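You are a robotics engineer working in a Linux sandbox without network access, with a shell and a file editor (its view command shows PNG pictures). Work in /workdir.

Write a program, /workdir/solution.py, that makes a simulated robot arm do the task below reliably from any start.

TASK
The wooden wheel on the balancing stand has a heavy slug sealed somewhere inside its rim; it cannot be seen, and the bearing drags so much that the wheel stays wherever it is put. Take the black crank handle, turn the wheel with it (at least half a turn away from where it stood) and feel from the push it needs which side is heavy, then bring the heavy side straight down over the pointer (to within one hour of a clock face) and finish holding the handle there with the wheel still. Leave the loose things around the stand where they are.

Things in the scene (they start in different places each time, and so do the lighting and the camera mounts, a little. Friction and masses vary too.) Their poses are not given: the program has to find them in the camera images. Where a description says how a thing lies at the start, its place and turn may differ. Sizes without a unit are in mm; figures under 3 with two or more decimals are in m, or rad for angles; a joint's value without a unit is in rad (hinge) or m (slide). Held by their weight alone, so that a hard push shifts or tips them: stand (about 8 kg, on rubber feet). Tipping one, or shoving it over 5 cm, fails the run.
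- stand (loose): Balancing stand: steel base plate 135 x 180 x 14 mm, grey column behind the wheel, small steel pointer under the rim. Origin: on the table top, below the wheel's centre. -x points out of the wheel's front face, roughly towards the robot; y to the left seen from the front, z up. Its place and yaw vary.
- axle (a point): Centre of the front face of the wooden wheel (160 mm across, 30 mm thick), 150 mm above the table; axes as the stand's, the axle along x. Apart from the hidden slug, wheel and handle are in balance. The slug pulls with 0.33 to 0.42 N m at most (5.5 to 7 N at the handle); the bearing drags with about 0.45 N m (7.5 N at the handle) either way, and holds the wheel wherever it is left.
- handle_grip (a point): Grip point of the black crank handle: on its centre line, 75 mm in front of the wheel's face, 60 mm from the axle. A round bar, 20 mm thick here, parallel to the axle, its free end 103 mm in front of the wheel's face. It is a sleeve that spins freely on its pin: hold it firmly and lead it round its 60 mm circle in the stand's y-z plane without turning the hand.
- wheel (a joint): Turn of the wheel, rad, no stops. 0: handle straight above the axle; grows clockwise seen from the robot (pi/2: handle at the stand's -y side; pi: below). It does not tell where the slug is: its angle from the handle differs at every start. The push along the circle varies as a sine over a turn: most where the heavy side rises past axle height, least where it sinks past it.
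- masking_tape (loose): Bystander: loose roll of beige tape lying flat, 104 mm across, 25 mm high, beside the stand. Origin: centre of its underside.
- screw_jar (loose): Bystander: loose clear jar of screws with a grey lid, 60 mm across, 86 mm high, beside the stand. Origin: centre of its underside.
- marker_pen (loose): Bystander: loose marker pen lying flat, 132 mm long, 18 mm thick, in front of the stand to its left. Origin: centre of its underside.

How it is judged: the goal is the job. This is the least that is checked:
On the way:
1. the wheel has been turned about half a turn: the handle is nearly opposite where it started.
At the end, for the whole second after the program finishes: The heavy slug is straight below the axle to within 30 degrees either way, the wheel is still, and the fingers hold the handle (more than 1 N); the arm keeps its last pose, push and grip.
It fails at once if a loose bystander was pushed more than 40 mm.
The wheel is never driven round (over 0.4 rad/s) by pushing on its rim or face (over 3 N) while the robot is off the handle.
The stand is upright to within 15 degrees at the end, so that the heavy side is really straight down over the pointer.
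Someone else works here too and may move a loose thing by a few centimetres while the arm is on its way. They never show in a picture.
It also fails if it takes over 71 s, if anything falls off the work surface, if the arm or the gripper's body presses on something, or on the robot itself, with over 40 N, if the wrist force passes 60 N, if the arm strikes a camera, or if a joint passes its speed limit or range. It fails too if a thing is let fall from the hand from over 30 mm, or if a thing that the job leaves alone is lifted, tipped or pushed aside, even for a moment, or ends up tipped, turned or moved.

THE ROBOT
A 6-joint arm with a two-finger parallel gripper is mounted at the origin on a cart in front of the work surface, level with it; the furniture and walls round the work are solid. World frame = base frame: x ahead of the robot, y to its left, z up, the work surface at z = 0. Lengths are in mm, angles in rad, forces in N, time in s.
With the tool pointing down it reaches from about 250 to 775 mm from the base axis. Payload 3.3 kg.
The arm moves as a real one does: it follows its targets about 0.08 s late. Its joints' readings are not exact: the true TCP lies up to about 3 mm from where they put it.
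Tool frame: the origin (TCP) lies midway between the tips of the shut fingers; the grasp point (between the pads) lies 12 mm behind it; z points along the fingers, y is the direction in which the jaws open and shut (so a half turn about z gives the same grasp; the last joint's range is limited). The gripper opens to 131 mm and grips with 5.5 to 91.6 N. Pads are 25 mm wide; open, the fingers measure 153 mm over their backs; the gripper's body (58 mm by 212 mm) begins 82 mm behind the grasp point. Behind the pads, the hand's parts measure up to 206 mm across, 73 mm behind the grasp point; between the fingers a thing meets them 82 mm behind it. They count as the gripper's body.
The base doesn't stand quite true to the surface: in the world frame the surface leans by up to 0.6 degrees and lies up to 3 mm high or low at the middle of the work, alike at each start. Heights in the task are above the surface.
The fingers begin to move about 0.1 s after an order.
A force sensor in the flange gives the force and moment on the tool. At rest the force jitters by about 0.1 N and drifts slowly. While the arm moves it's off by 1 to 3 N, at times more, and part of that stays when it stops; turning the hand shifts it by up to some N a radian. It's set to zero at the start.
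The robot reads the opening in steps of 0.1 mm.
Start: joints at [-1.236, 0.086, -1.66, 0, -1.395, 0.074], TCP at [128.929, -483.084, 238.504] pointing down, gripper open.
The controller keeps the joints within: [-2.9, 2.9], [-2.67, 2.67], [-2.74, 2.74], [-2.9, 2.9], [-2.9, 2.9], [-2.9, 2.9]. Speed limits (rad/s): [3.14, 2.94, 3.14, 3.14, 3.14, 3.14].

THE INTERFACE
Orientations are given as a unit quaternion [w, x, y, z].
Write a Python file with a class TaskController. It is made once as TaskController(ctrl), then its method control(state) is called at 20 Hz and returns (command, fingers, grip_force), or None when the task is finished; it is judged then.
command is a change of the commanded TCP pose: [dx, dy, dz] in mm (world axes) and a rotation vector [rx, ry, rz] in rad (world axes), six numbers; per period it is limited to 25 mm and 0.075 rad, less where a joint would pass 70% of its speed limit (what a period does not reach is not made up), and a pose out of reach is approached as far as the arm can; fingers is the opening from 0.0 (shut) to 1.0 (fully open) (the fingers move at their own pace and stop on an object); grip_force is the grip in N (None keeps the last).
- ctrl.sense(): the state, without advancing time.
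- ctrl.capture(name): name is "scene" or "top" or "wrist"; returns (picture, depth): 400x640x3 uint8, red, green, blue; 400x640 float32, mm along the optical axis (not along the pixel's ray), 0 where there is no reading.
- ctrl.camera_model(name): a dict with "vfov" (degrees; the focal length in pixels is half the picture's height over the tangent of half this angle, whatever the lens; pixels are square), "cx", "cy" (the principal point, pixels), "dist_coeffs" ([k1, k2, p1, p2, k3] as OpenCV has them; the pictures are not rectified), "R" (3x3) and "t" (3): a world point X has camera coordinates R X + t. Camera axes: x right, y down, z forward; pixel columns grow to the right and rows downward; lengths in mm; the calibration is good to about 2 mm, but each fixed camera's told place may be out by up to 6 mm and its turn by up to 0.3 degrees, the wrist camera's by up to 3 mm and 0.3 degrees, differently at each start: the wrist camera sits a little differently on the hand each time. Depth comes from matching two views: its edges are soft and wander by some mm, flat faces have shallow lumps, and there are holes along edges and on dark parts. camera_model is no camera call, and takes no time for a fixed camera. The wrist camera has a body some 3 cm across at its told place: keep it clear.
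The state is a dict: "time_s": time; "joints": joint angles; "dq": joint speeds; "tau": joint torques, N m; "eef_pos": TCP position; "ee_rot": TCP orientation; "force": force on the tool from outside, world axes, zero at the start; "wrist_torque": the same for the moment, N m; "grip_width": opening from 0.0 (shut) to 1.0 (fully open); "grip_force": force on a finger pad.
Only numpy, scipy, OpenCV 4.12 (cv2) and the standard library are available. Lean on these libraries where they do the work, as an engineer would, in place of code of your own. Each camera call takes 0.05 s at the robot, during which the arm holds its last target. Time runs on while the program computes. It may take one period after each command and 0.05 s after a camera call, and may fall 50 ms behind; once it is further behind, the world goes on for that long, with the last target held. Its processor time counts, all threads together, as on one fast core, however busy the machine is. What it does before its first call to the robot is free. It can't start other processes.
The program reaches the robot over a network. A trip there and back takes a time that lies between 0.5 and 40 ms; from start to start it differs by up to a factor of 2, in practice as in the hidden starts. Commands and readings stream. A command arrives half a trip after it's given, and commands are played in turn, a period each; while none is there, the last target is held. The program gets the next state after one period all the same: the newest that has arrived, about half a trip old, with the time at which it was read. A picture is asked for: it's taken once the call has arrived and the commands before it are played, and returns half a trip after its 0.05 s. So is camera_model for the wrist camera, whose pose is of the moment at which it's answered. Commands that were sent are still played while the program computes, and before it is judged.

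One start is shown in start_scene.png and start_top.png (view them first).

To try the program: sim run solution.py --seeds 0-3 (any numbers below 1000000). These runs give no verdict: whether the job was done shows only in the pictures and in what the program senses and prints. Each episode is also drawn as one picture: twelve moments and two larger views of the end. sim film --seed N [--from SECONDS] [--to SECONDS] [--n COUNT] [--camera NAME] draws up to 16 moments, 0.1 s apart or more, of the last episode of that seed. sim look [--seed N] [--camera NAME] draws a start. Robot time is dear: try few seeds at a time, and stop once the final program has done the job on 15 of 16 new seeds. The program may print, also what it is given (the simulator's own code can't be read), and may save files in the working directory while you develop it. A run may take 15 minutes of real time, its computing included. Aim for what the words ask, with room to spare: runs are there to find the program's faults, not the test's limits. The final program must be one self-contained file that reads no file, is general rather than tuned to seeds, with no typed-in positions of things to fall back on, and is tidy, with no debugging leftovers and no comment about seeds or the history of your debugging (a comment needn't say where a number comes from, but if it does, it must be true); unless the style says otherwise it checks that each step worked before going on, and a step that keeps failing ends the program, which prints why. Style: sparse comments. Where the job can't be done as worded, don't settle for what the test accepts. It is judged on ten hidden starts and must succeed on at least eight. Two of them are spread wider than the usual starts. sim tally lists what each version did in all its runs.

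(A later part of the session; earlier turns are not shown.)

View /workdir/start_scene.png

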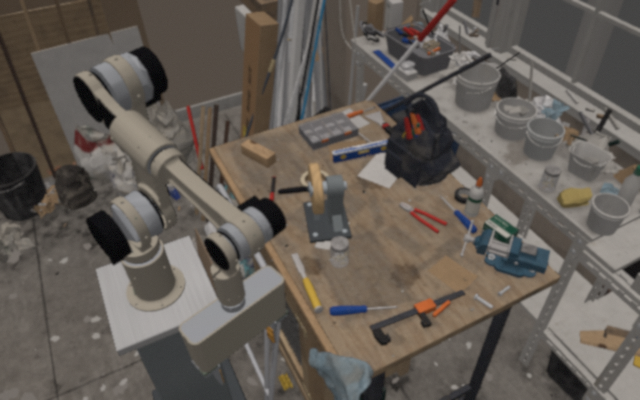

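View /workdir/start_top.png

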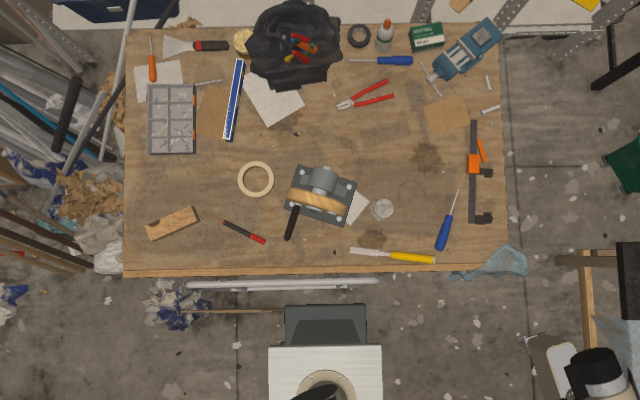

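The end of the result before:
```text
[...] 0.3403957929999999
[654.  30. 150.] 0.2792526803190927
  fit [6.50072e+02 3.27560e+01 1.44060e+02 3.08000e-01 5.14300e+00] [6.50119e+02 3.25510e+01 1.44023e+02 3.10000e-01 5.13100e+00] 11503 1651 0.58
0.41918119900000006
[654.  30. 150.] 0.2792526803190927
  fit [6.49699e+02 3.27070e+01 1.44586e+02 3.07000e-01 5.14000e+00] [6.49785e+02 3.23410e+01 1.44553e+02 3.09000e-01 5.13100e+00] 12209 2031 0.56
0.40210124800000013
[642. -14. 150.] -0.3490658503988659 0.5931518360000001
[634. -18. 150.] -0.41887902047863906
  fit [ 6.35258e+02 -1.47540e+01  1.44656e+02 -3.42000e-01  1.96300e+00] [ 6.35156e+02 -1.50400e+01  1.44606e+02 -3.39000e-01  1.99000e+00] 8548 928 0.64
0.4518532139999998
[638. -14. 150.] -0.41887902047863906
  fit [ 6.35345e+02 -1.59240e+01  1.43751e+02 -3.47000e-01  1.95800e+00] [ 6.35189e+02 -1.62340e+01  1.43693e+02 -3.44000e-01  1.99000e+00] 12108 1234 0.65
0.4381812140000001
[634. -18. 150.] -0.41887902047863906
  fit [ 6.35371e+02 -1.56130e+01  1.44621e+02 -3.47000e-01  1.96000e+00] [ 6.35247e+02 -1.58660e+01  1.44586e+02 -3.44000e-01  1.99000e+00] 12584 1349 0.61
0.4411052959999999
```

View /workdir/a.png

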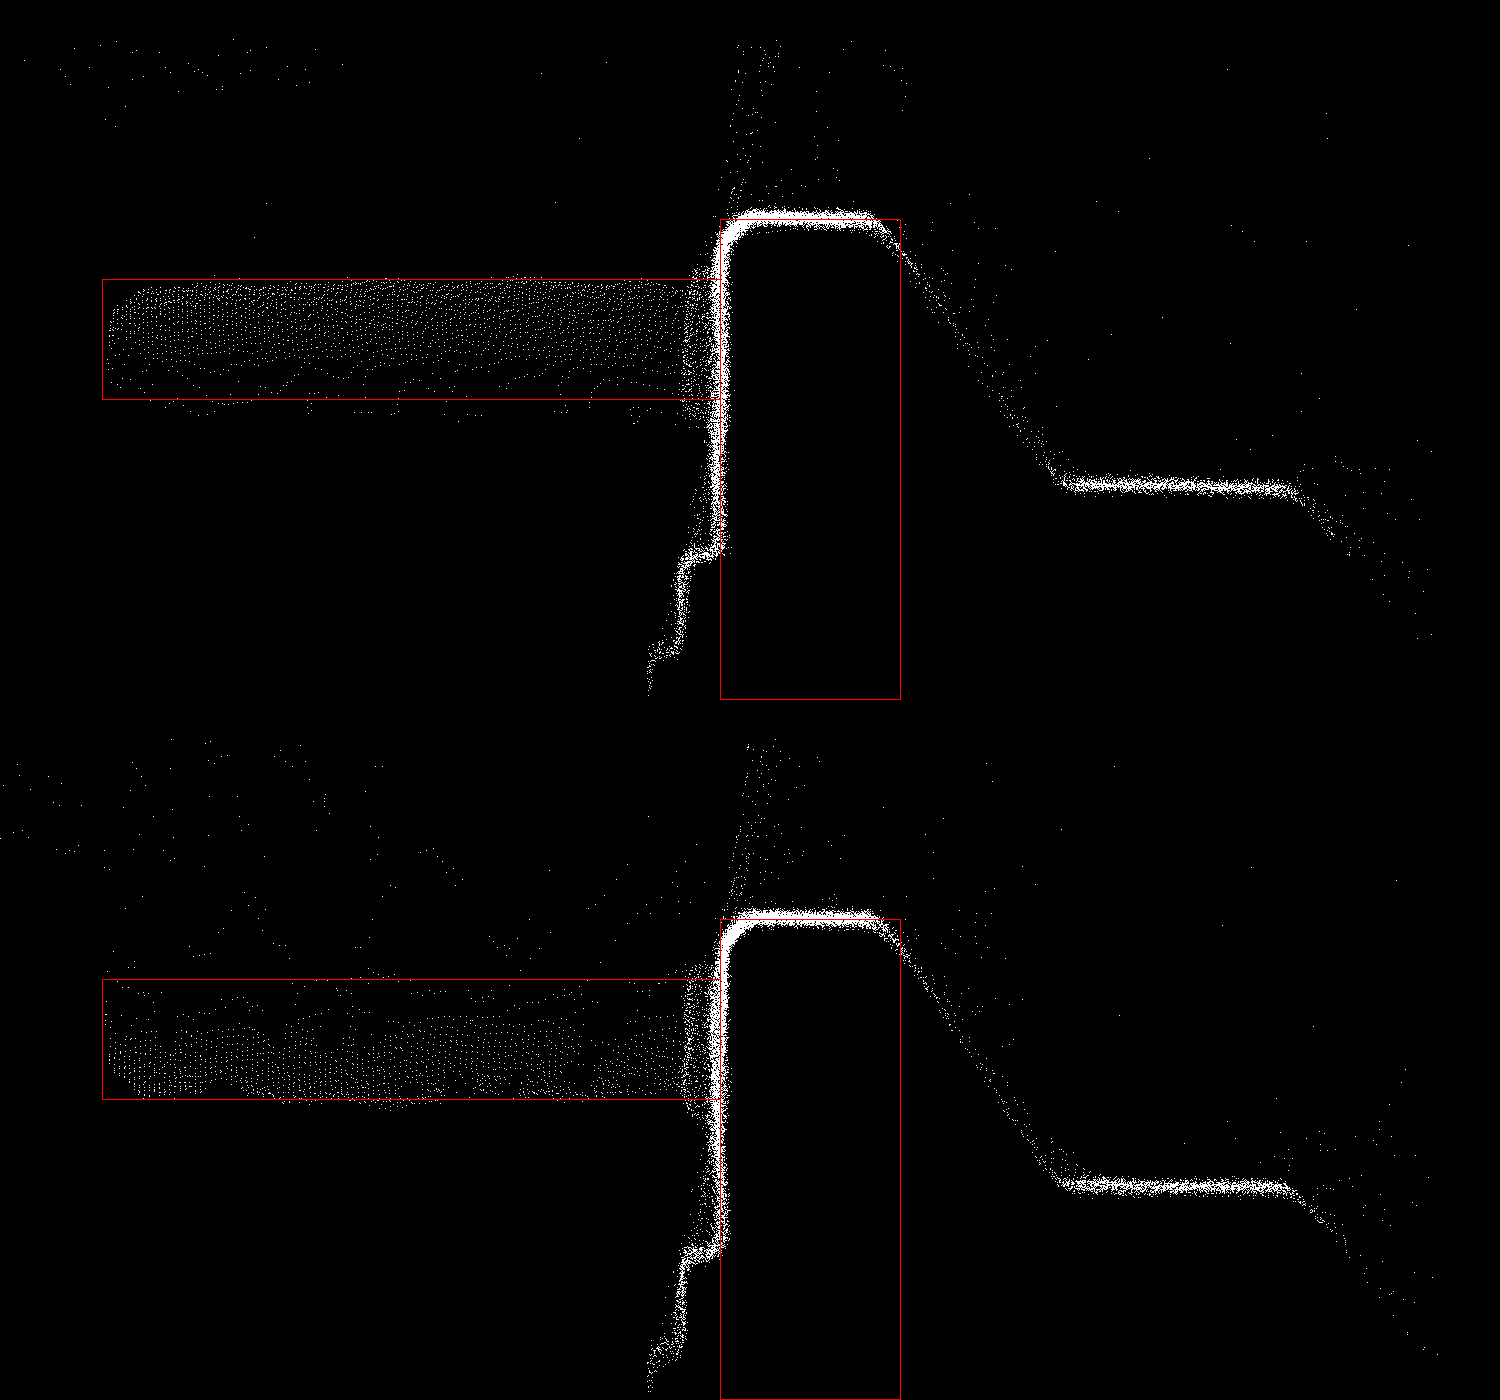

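```bash
cd /workdir; cp solution.py vis.py; cat > ctl.py <<'E'


class TaskController:
    def __init__(self, ctrl):
        self.ctrl = ctrl
        self.state = ctrl.sense()
        self.fingers, self.grip = 1.0, SOFT_GRIP
        self.bias = np.zeros(3)
        self.sync()
        self.steps = self.run()

    def control(self, state):
        self.state = state
        try:
            command = next(self.steps, None)
        except StepFailed as why:
            print(f"Stopped: {why}")
            return None
        return None if command is None else (command, self.fingers, self.grip)

    def hand(self):
        return np.array(self.state["eef_pos"]), Rotation.from_quat(np.roll(self.state["ee_rot"], -1))

    def force(self):
        return self.state["force"] - self.bias

    def sync(self):
        self.pos, self.rot = self.hand()

    def step_to(self, pos, rot):
        command = np.r_[pos - self.pos, (rot * self.rot.inv()).as_rotvec()]
        self.pos, self.rot = pos, rot
        return command

    def wait(self, seconds):
        for _ in range(round(seconds / DT)):
            yield np.zeros(6)

    def tare(self):
        readings = []
        for command in self.wait(0.3):
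            yield command
            readings.append(self.state["force"])
        self.bias = np.mean(readings, 0)

    def move(self, pos, rot, speed=220.0, max_force=20.0, settle=0.35):
        start, start_rot, start_force = self.pos, self.rot, self.state["force"]
        turn = (rot * start_rot.inv()).as_rotvec()
        seconds = max(np.linalg.norm(pos - start) / speed, np.linalg.norm(turn) / 0.55, 0.5)
        for s in np.linspace(0, 1, round(seconds / DT) + 1)[1:]:
            s = s * s * (3 - 2 * s)
            yield self.step_to(start + s * (pos - start), Rotation.from_rotvec(s * turn) * start_rot)
            if np.linalg.norm(self.state["force"] - start_force) > max_force:
                raise StepFailed("the hand met something on its way")
        yield from self.wait(settle)

    def look(self, axle, yaw):
        points = point_cloud(self.ctrl.capture("wrist")[1], self.ctrl.camera_model("wrist"))
        pos, rot = self.hand()
        x, y, z = ((points - pos) @ rot.as_matrix()).T
        gap = self.state["grip_width"] * JAW_MM
        own = ((z < 6) & (abs(x) < 25) & (abs(y) > gap / 2 - 8)) | (z < -65)
        points = points[~own & (points[:, 2] < 250)]
        yaws = yaw + np.radians(np.arange(-24, 25, 6))
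        return fit_wheel(points, *match_stand(points, axle[:2] - 80, axle[:2] + 80, yaws))

    def survey(self):
        points = point_cloud(self.ctrl.capture("top")[1], self.ctrl.camera_model("top"))
        return match_stand(points, (330, -380), (850, 380), np.radians(np.arange(-72, 73, 6)))

    def comply(self, seconds):
        for _ in range(round(seconds / DT)):
            f = self.force()
            yield self.step_to(self.pos + np.clip(0.02 * f, -.5, .5), self.rot)

    def crank(self, delta, rate=TURN_RATE, gain=0.02):
        axes = stand_axes(self.yaw)
        goal, speed = self.angle + delta, 0.0
        while abs(goal - self.angle) > 1e-6:
            left = abs(goal - self.angle)
            speed = min(rate, speed + TURN_ACC * DT, np.sqrt(2 * TURN_ACC * left))
            self.angle += np.sign(delta) * min(speed * DT, left)
            f = self.force() @ axes
            p = (self.state["eef_pos"] - self.centre) @ axes
            e = radial(np.arctan2(-p[1], p[2]))
            self.centre = self.centre + axes @ np.clip(gain * ((f @ e) * e + [f[0], 0, 0]), -.5, .5)
            if np.linalg.norm(f) > 35:
                raise StepFailed("the crank binds")
            yield self.step_to(self.centre + axes @ (CRANK_R * radial(self.angle)), self.rot)
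        yield from self.wait(.3)

    def run(self):
        axle, yaw = self.survey()
        self.fingers = OPEN
        yield from self.move(np.array([330, -330, 330.]), hand_rotation(-.7, .2), settle=0)
        yield from self.move(axle + stand_axes(yaw) @ LOOK_OFFSET, hand_rotation(yaw, LOOK_TILT))
        wheel = self.look(axle, yaw)
        yield from self.move(*grasp_pose(wheel, HOVER_MM), speed=120)
        wheel = self.look(wheel.axle, wheel.yaw)
        yield from self.move(*grasp_pose(wheel), speed=50, max_force=10)
        try: self.look(wheel.axle, wheel.yaw)
        except StepFailed as e: print(e)
        self.yaw, self.angle = wheel.yaw, wheel.angle
        for d in (1, -1):
            self.tag='tare'
            yield from self.tare()
            self.tag='close'
            self.fingers, self.grip = 0., SOFT_GRIP
            yield from self.comply(2)
            self.grip = FIRM_GRIP
            yield from self.comply(1)
            self.centre = self.pos - stand_axes(self.yaw) @ (CRANK_R * radial(self.angle))
            self.tag='turn%d'%d
            yield from self.crank(d*(2*np.pi))
            self.tag='open'
            self.fingers = .35
            yield from self.wait(1)
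        self.tag='up'
        self.fingers = OPEN
        p=self.pos
        yield from self.move(p-stand_axes(self.yaw)@[70,0,0],self.rot,speed=60)
        self.centre=self.centre+self.pos-p
        yield from self.tare()
        for d in (1,-1):
            self.tag='air%d'%d
            yield from self.crank(d*2*np.pi,gain=0)
E
cat > dev.py <<'E'

import pickle as _pk, os as _os
_Base=TaskController
class _C:
    def __init__(s,c): s.c=c;s.caps=[]
    def sense(s): return s.c.sense()
    def capture(s,n): s.last=s.c.capture(n);return s.last
    def camera_model(s,n): m=s.c.camera_model(n);s.caps.append((n,)+tuple(s.last)+(m,));return m
class TaskController(_Base):
    tag=''
    def __init__(s,c):
        s._c=_C(c);s._log=[];super().__init__(s._c);s._n='d/r_%s.pk'%_os.urandom(2).hex();print(s._n)
    def control(s,st):
        r=super().control(st)
        s._log.append(dict(st,tag=s.tag,cmd=s.pos.copy(),**{k:np.copy(getattr(s,k,np.nan)) for k in('angle','yaw','centre','bias','fingers')}))
        if r is None or len(s._log)%400==0: _pk.dump(dict(log=s._log,caps=s._c.caps),open(s._n,'wb'))
        return r
E
cat vis.py ctl.py dev.py > try.py; sim run try.py --seeds 2
```

```text
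seed 2: ran (56.98 s, 0.45 s of it while the program computed)
  peaks (forces smoothed over 0.04 s; joint_speed as a share of its limit): {'wrist_N': 19.09, 'joint_speed': 0.39}
  printed:
    d/r_2ea8.pk
      fit [ 5.28441e+02 -3.63160e+01  1.43567e+02 -2.97000e-01  6.09000e-01] [ 5.28485e+02 -3.59670e+01  1.43424e+02 -3.01000e-01  6.28000e-01] 9932 1704 0.7
      fit [ 5.29466e+02 -3.59610e+01  1.46057e+02 -3.00000e-01  6.10000e-01] [ 5.29533e+02 -3.55840e+01  1.45930e+02 -3.04000e-01  6.28000e-01] 15304 3138 0.52
      fit [ 5.29378e+02 -3.64450e+01  1.45338e+02 -2.98000e-01  6.08000e-01] [ 5.29429e+02 -3.60890e+01  1.45236e+02 -3.03000e-01  6.28000e-01] 23296 5028 0.44
seed 2 drawn, picture: /workdir/pics/film_7_2.png
1 run
```

```bash
cd /workdir; cat > pl.py <<'E'
import pickle,sys,numpy as np,cv2
from vis import stand_axes,radial,tangent
np.set_printoptions(precision=2,suppress=True,linewidth=160)
def plot(t,ys,title,lim=None,W=1600,H=260):
    im=np.full((H,W,3),255,'u1');ys=np.array(ys,float)
    lo,hi=lim or (np.nanmin(ys),np.nanmax(ys)+1e-6)
    st=10**np.floor(np.log10((hi-lo)/2));st*=1 if (hi-lo)/st<10 else 2
    Y=lambda y:H-5-(y-lo)/(hi-lo)*(H-10);X=lambda x:40+(x-t[0])/(t[-1]-t[0])*(W-45)
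    for g in np.arange(np.ceil(lo/st)*st,hi,st):
        cv2.line(im,(40,int(Y(g))),(W,int(Y(g))),(215,)*3);cv2.putText(im,'%g'%round(g,3),(0,int(Y(g))),0,.4,(0,0,0))
    for g in np.arange(np.ceil(t[0]/2)*2,t[-1],2):
        cv2.line(im,(int(X(g)),0),(int(X(g)),H),(230,)*3);cv2.putText(im,'%d'%g,(int(X(g)),H-2),0,.35,(0,0,0))
    for y,c in zip(ys,[(0,0,220),(0,150,0),(220,0,0),(0,0,0)]):
        k=np.isfinite(y);cv2.polylines(im,[np.c_[X(t[k]),Y(y[k])].astype('i4')],False,c)
    cv2.putText(im,title,(50,15),0,.5,(0,0,0));return im
def load(n):
    o=pickle.load(open(n,'rb'));L=[s for s in o['log'] if np.isfinite(s['yaw'])]
    return o,{k:np.array([s[k] for s in L]) for k in L[-1] if k!='centre'},L
if __name__=='__main__':
    o,D,L=load(sys.argv[1]);t=D['time_s'];R=stand_axes(D['yaw'][-1])
    C=np.array([s['centre'] if s['centre'].shape else [np.nan]*3 for s in L])
    p=(D['eef_pos']-C)@R;a=np.arctan2(-p[:,1],p[:,2]);f=(D['force']-D['bias'])@R
    e=np.c_[0*a,-np.sin(a),np.cos(a)];tt=np.c_[0*a,-np.cos(a),-np.sin(a)]
    cv2.imwrite('a.png',np.vstack([plot(t,(D['force']@R).T,'raw F xyz'),plot(t,[f[:,0],(f*e).sum(1),(f*tt).sum(1)],'ax,rad,tan'),
     plot(t,(D['wrist_torque']@R).T,'torque'),plot(t,((C-C[np.isfinite(C[:,0])][0])@R).T,'centre',(-5,5)),plot(t,[np.hypot(p[:,1],p[:,2])-60,p[:,0],D['grip_width']*131-20,D['grip_force']/20],'r-60, x, width-20, grip/20',(-4,4))]))
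    cv2.imwrite('b.png',np.hstack([c[1][...,::-1] for c in o['caps'][1:4]]))
E
python3 pl.py d/r_2ea8.pk
```

View /workdir/a.png

View /workdir/pics/film_7_2.png

View /workdir/b.png

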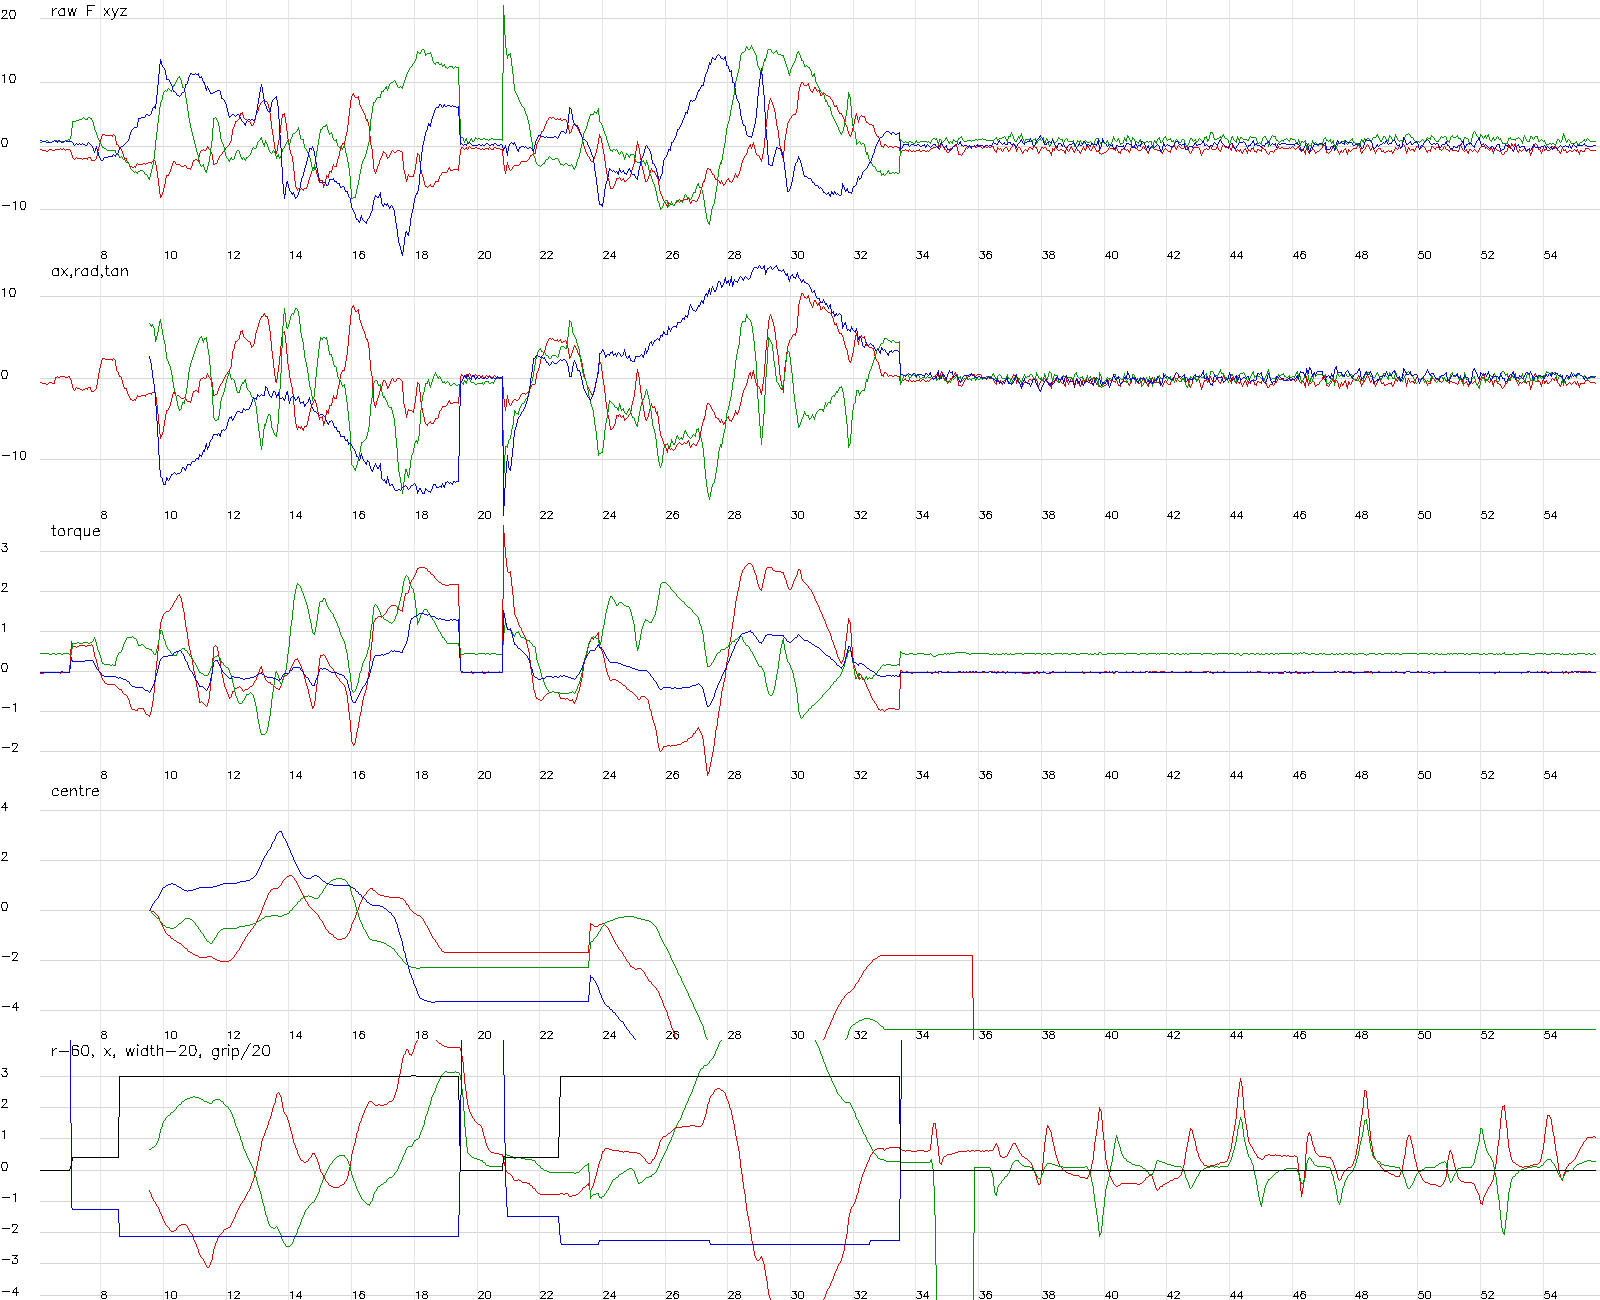

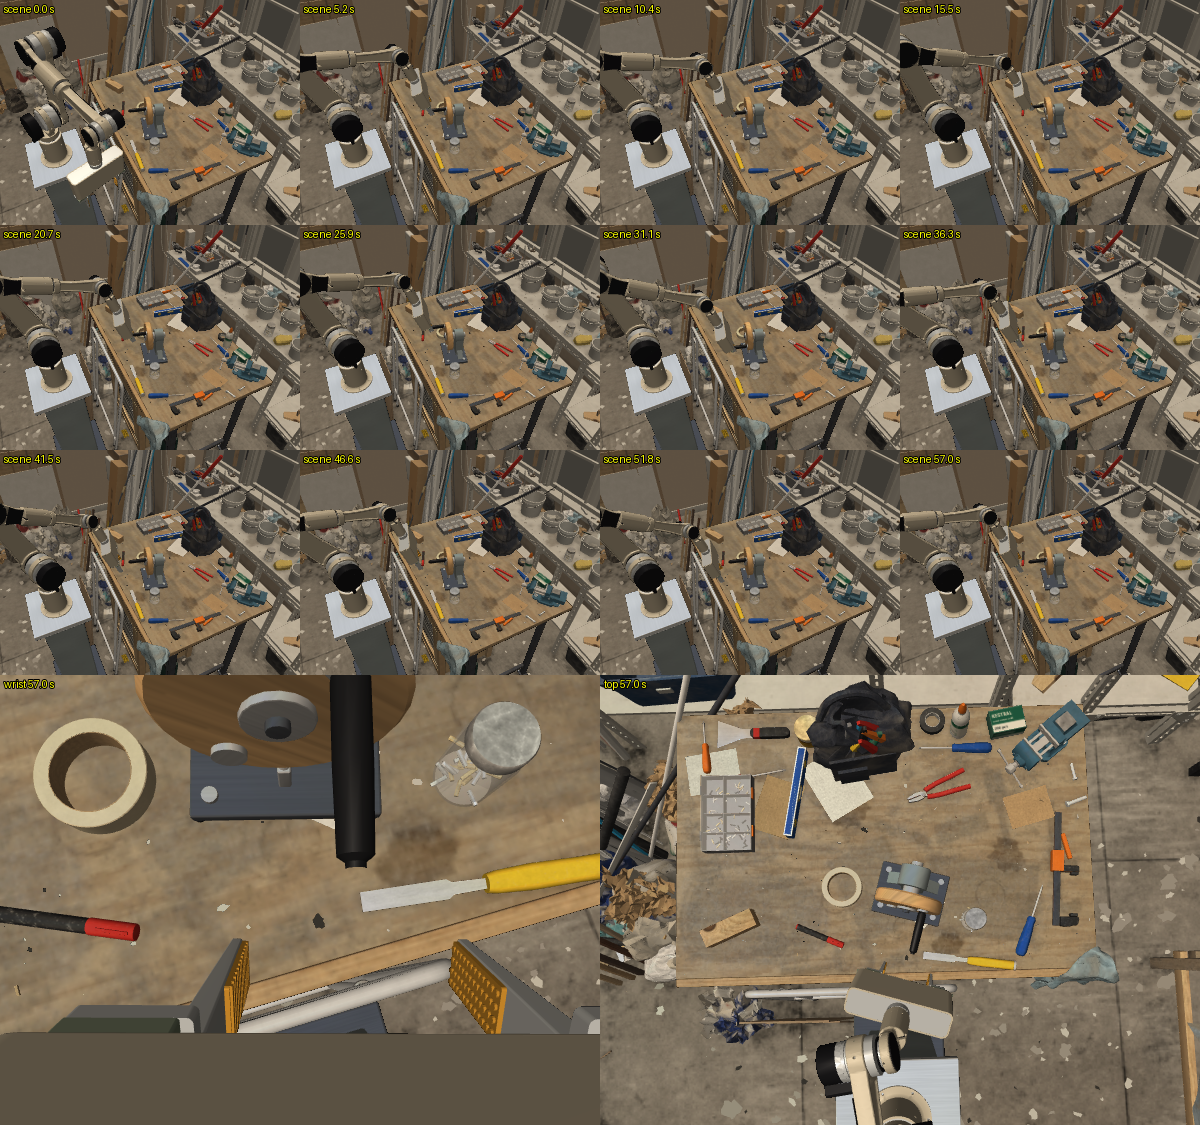

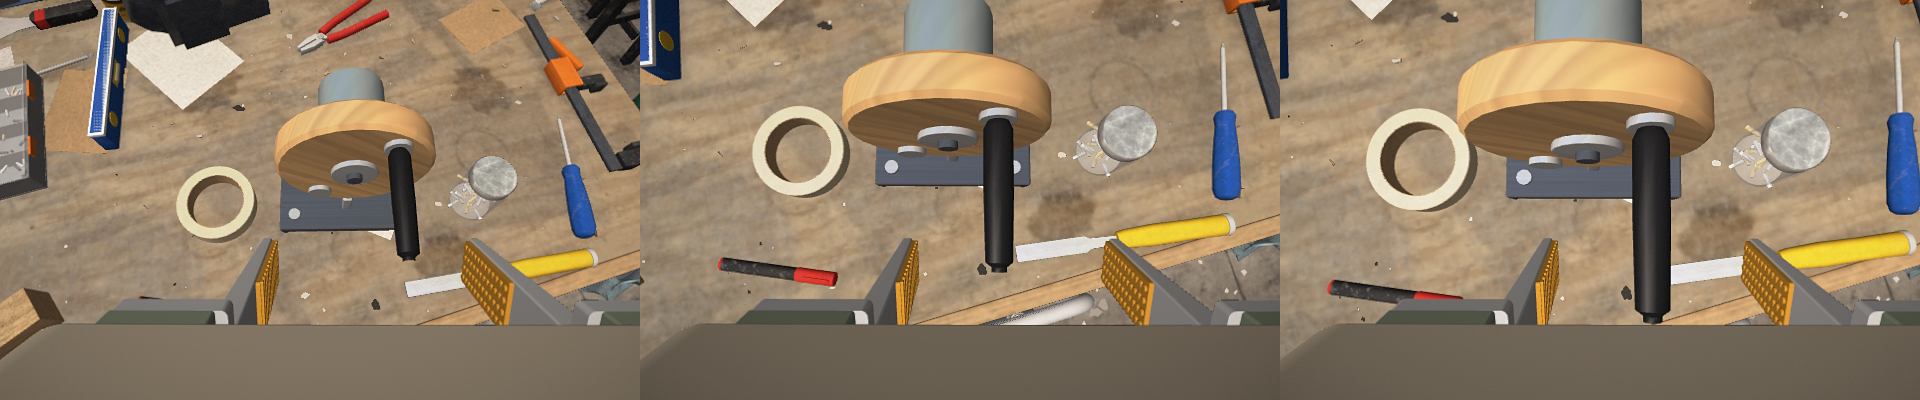

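```bash
cd /workdir; cat > pl2.py <<'E'
from pl import *
from scipy.optimize import least_squares
from scipy.spatial.transform import Rotation as Ro
o,D,L=load(sys.argv[1]);k=np.array([x.startswith('turn') or x=='' for x in D['tag']])&(D['grip_force']>30)
R=stand_axes(D['yaw'][-1]);kk=np.where(k)[0];sl=slice(kk[0],kk[-1]);D={a:b[sl] for a,b in D.items()};k=k[sl];t=D['time_s']
rot=Ro.from_quat(D['ee_rot'],scalar_first=True)
p=(D['eef_pos']-rot.apply([0,0,12]))@R
c=least_squares(lambda c:np.hypot(*(p[k,1:]-c[:2]).T)-c[2],[*p[k,1:].mean(0),60]).x;print(c)
c0=np.r_[p[k,0].mean(),c[:2]];p-=c0;q=(D['cmd']-rot[0].apply([0,0,12]))@R-c0
a=np.arctan2(-p[:,1],p[:,2]);f=(D['force']-D['bias'])@R
e=np.c_[0*a,-np.sin(a),np.cos(a)];tt=np.c_[0*a,-np.cos(a),-np.sin(a)]
aq=np.arctan2(-q[:,1],q[:,2])
cv2.imwrite('a.png',np.vstack([plot(t,[f[:,0],(f*e).sum(1),(f*tt).sum(1)],'ax,rad,tan'),plot(t,[p[:,0],np.hypot(p[:,1],p[:,2])-60,a],'actual x, r, angle'),
 plot(t,[q[:,0],np.hypot(q[:,1],q[:,2])-60,60*((aq-a+np.pi)%(2*np.pi)-np.pi)],'cmd x, r, lead'),plot(t,np.degrees((rot*rot[0].inv()).as_rotvec()@R).T,'rot'),plot(t,D['dq'][:,:4].T,'dq')]))
E
python3 pl2.py d/r_2ea8.pk
```

View /workdir/a.png

```text
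[120.   144.52  59.94]
```

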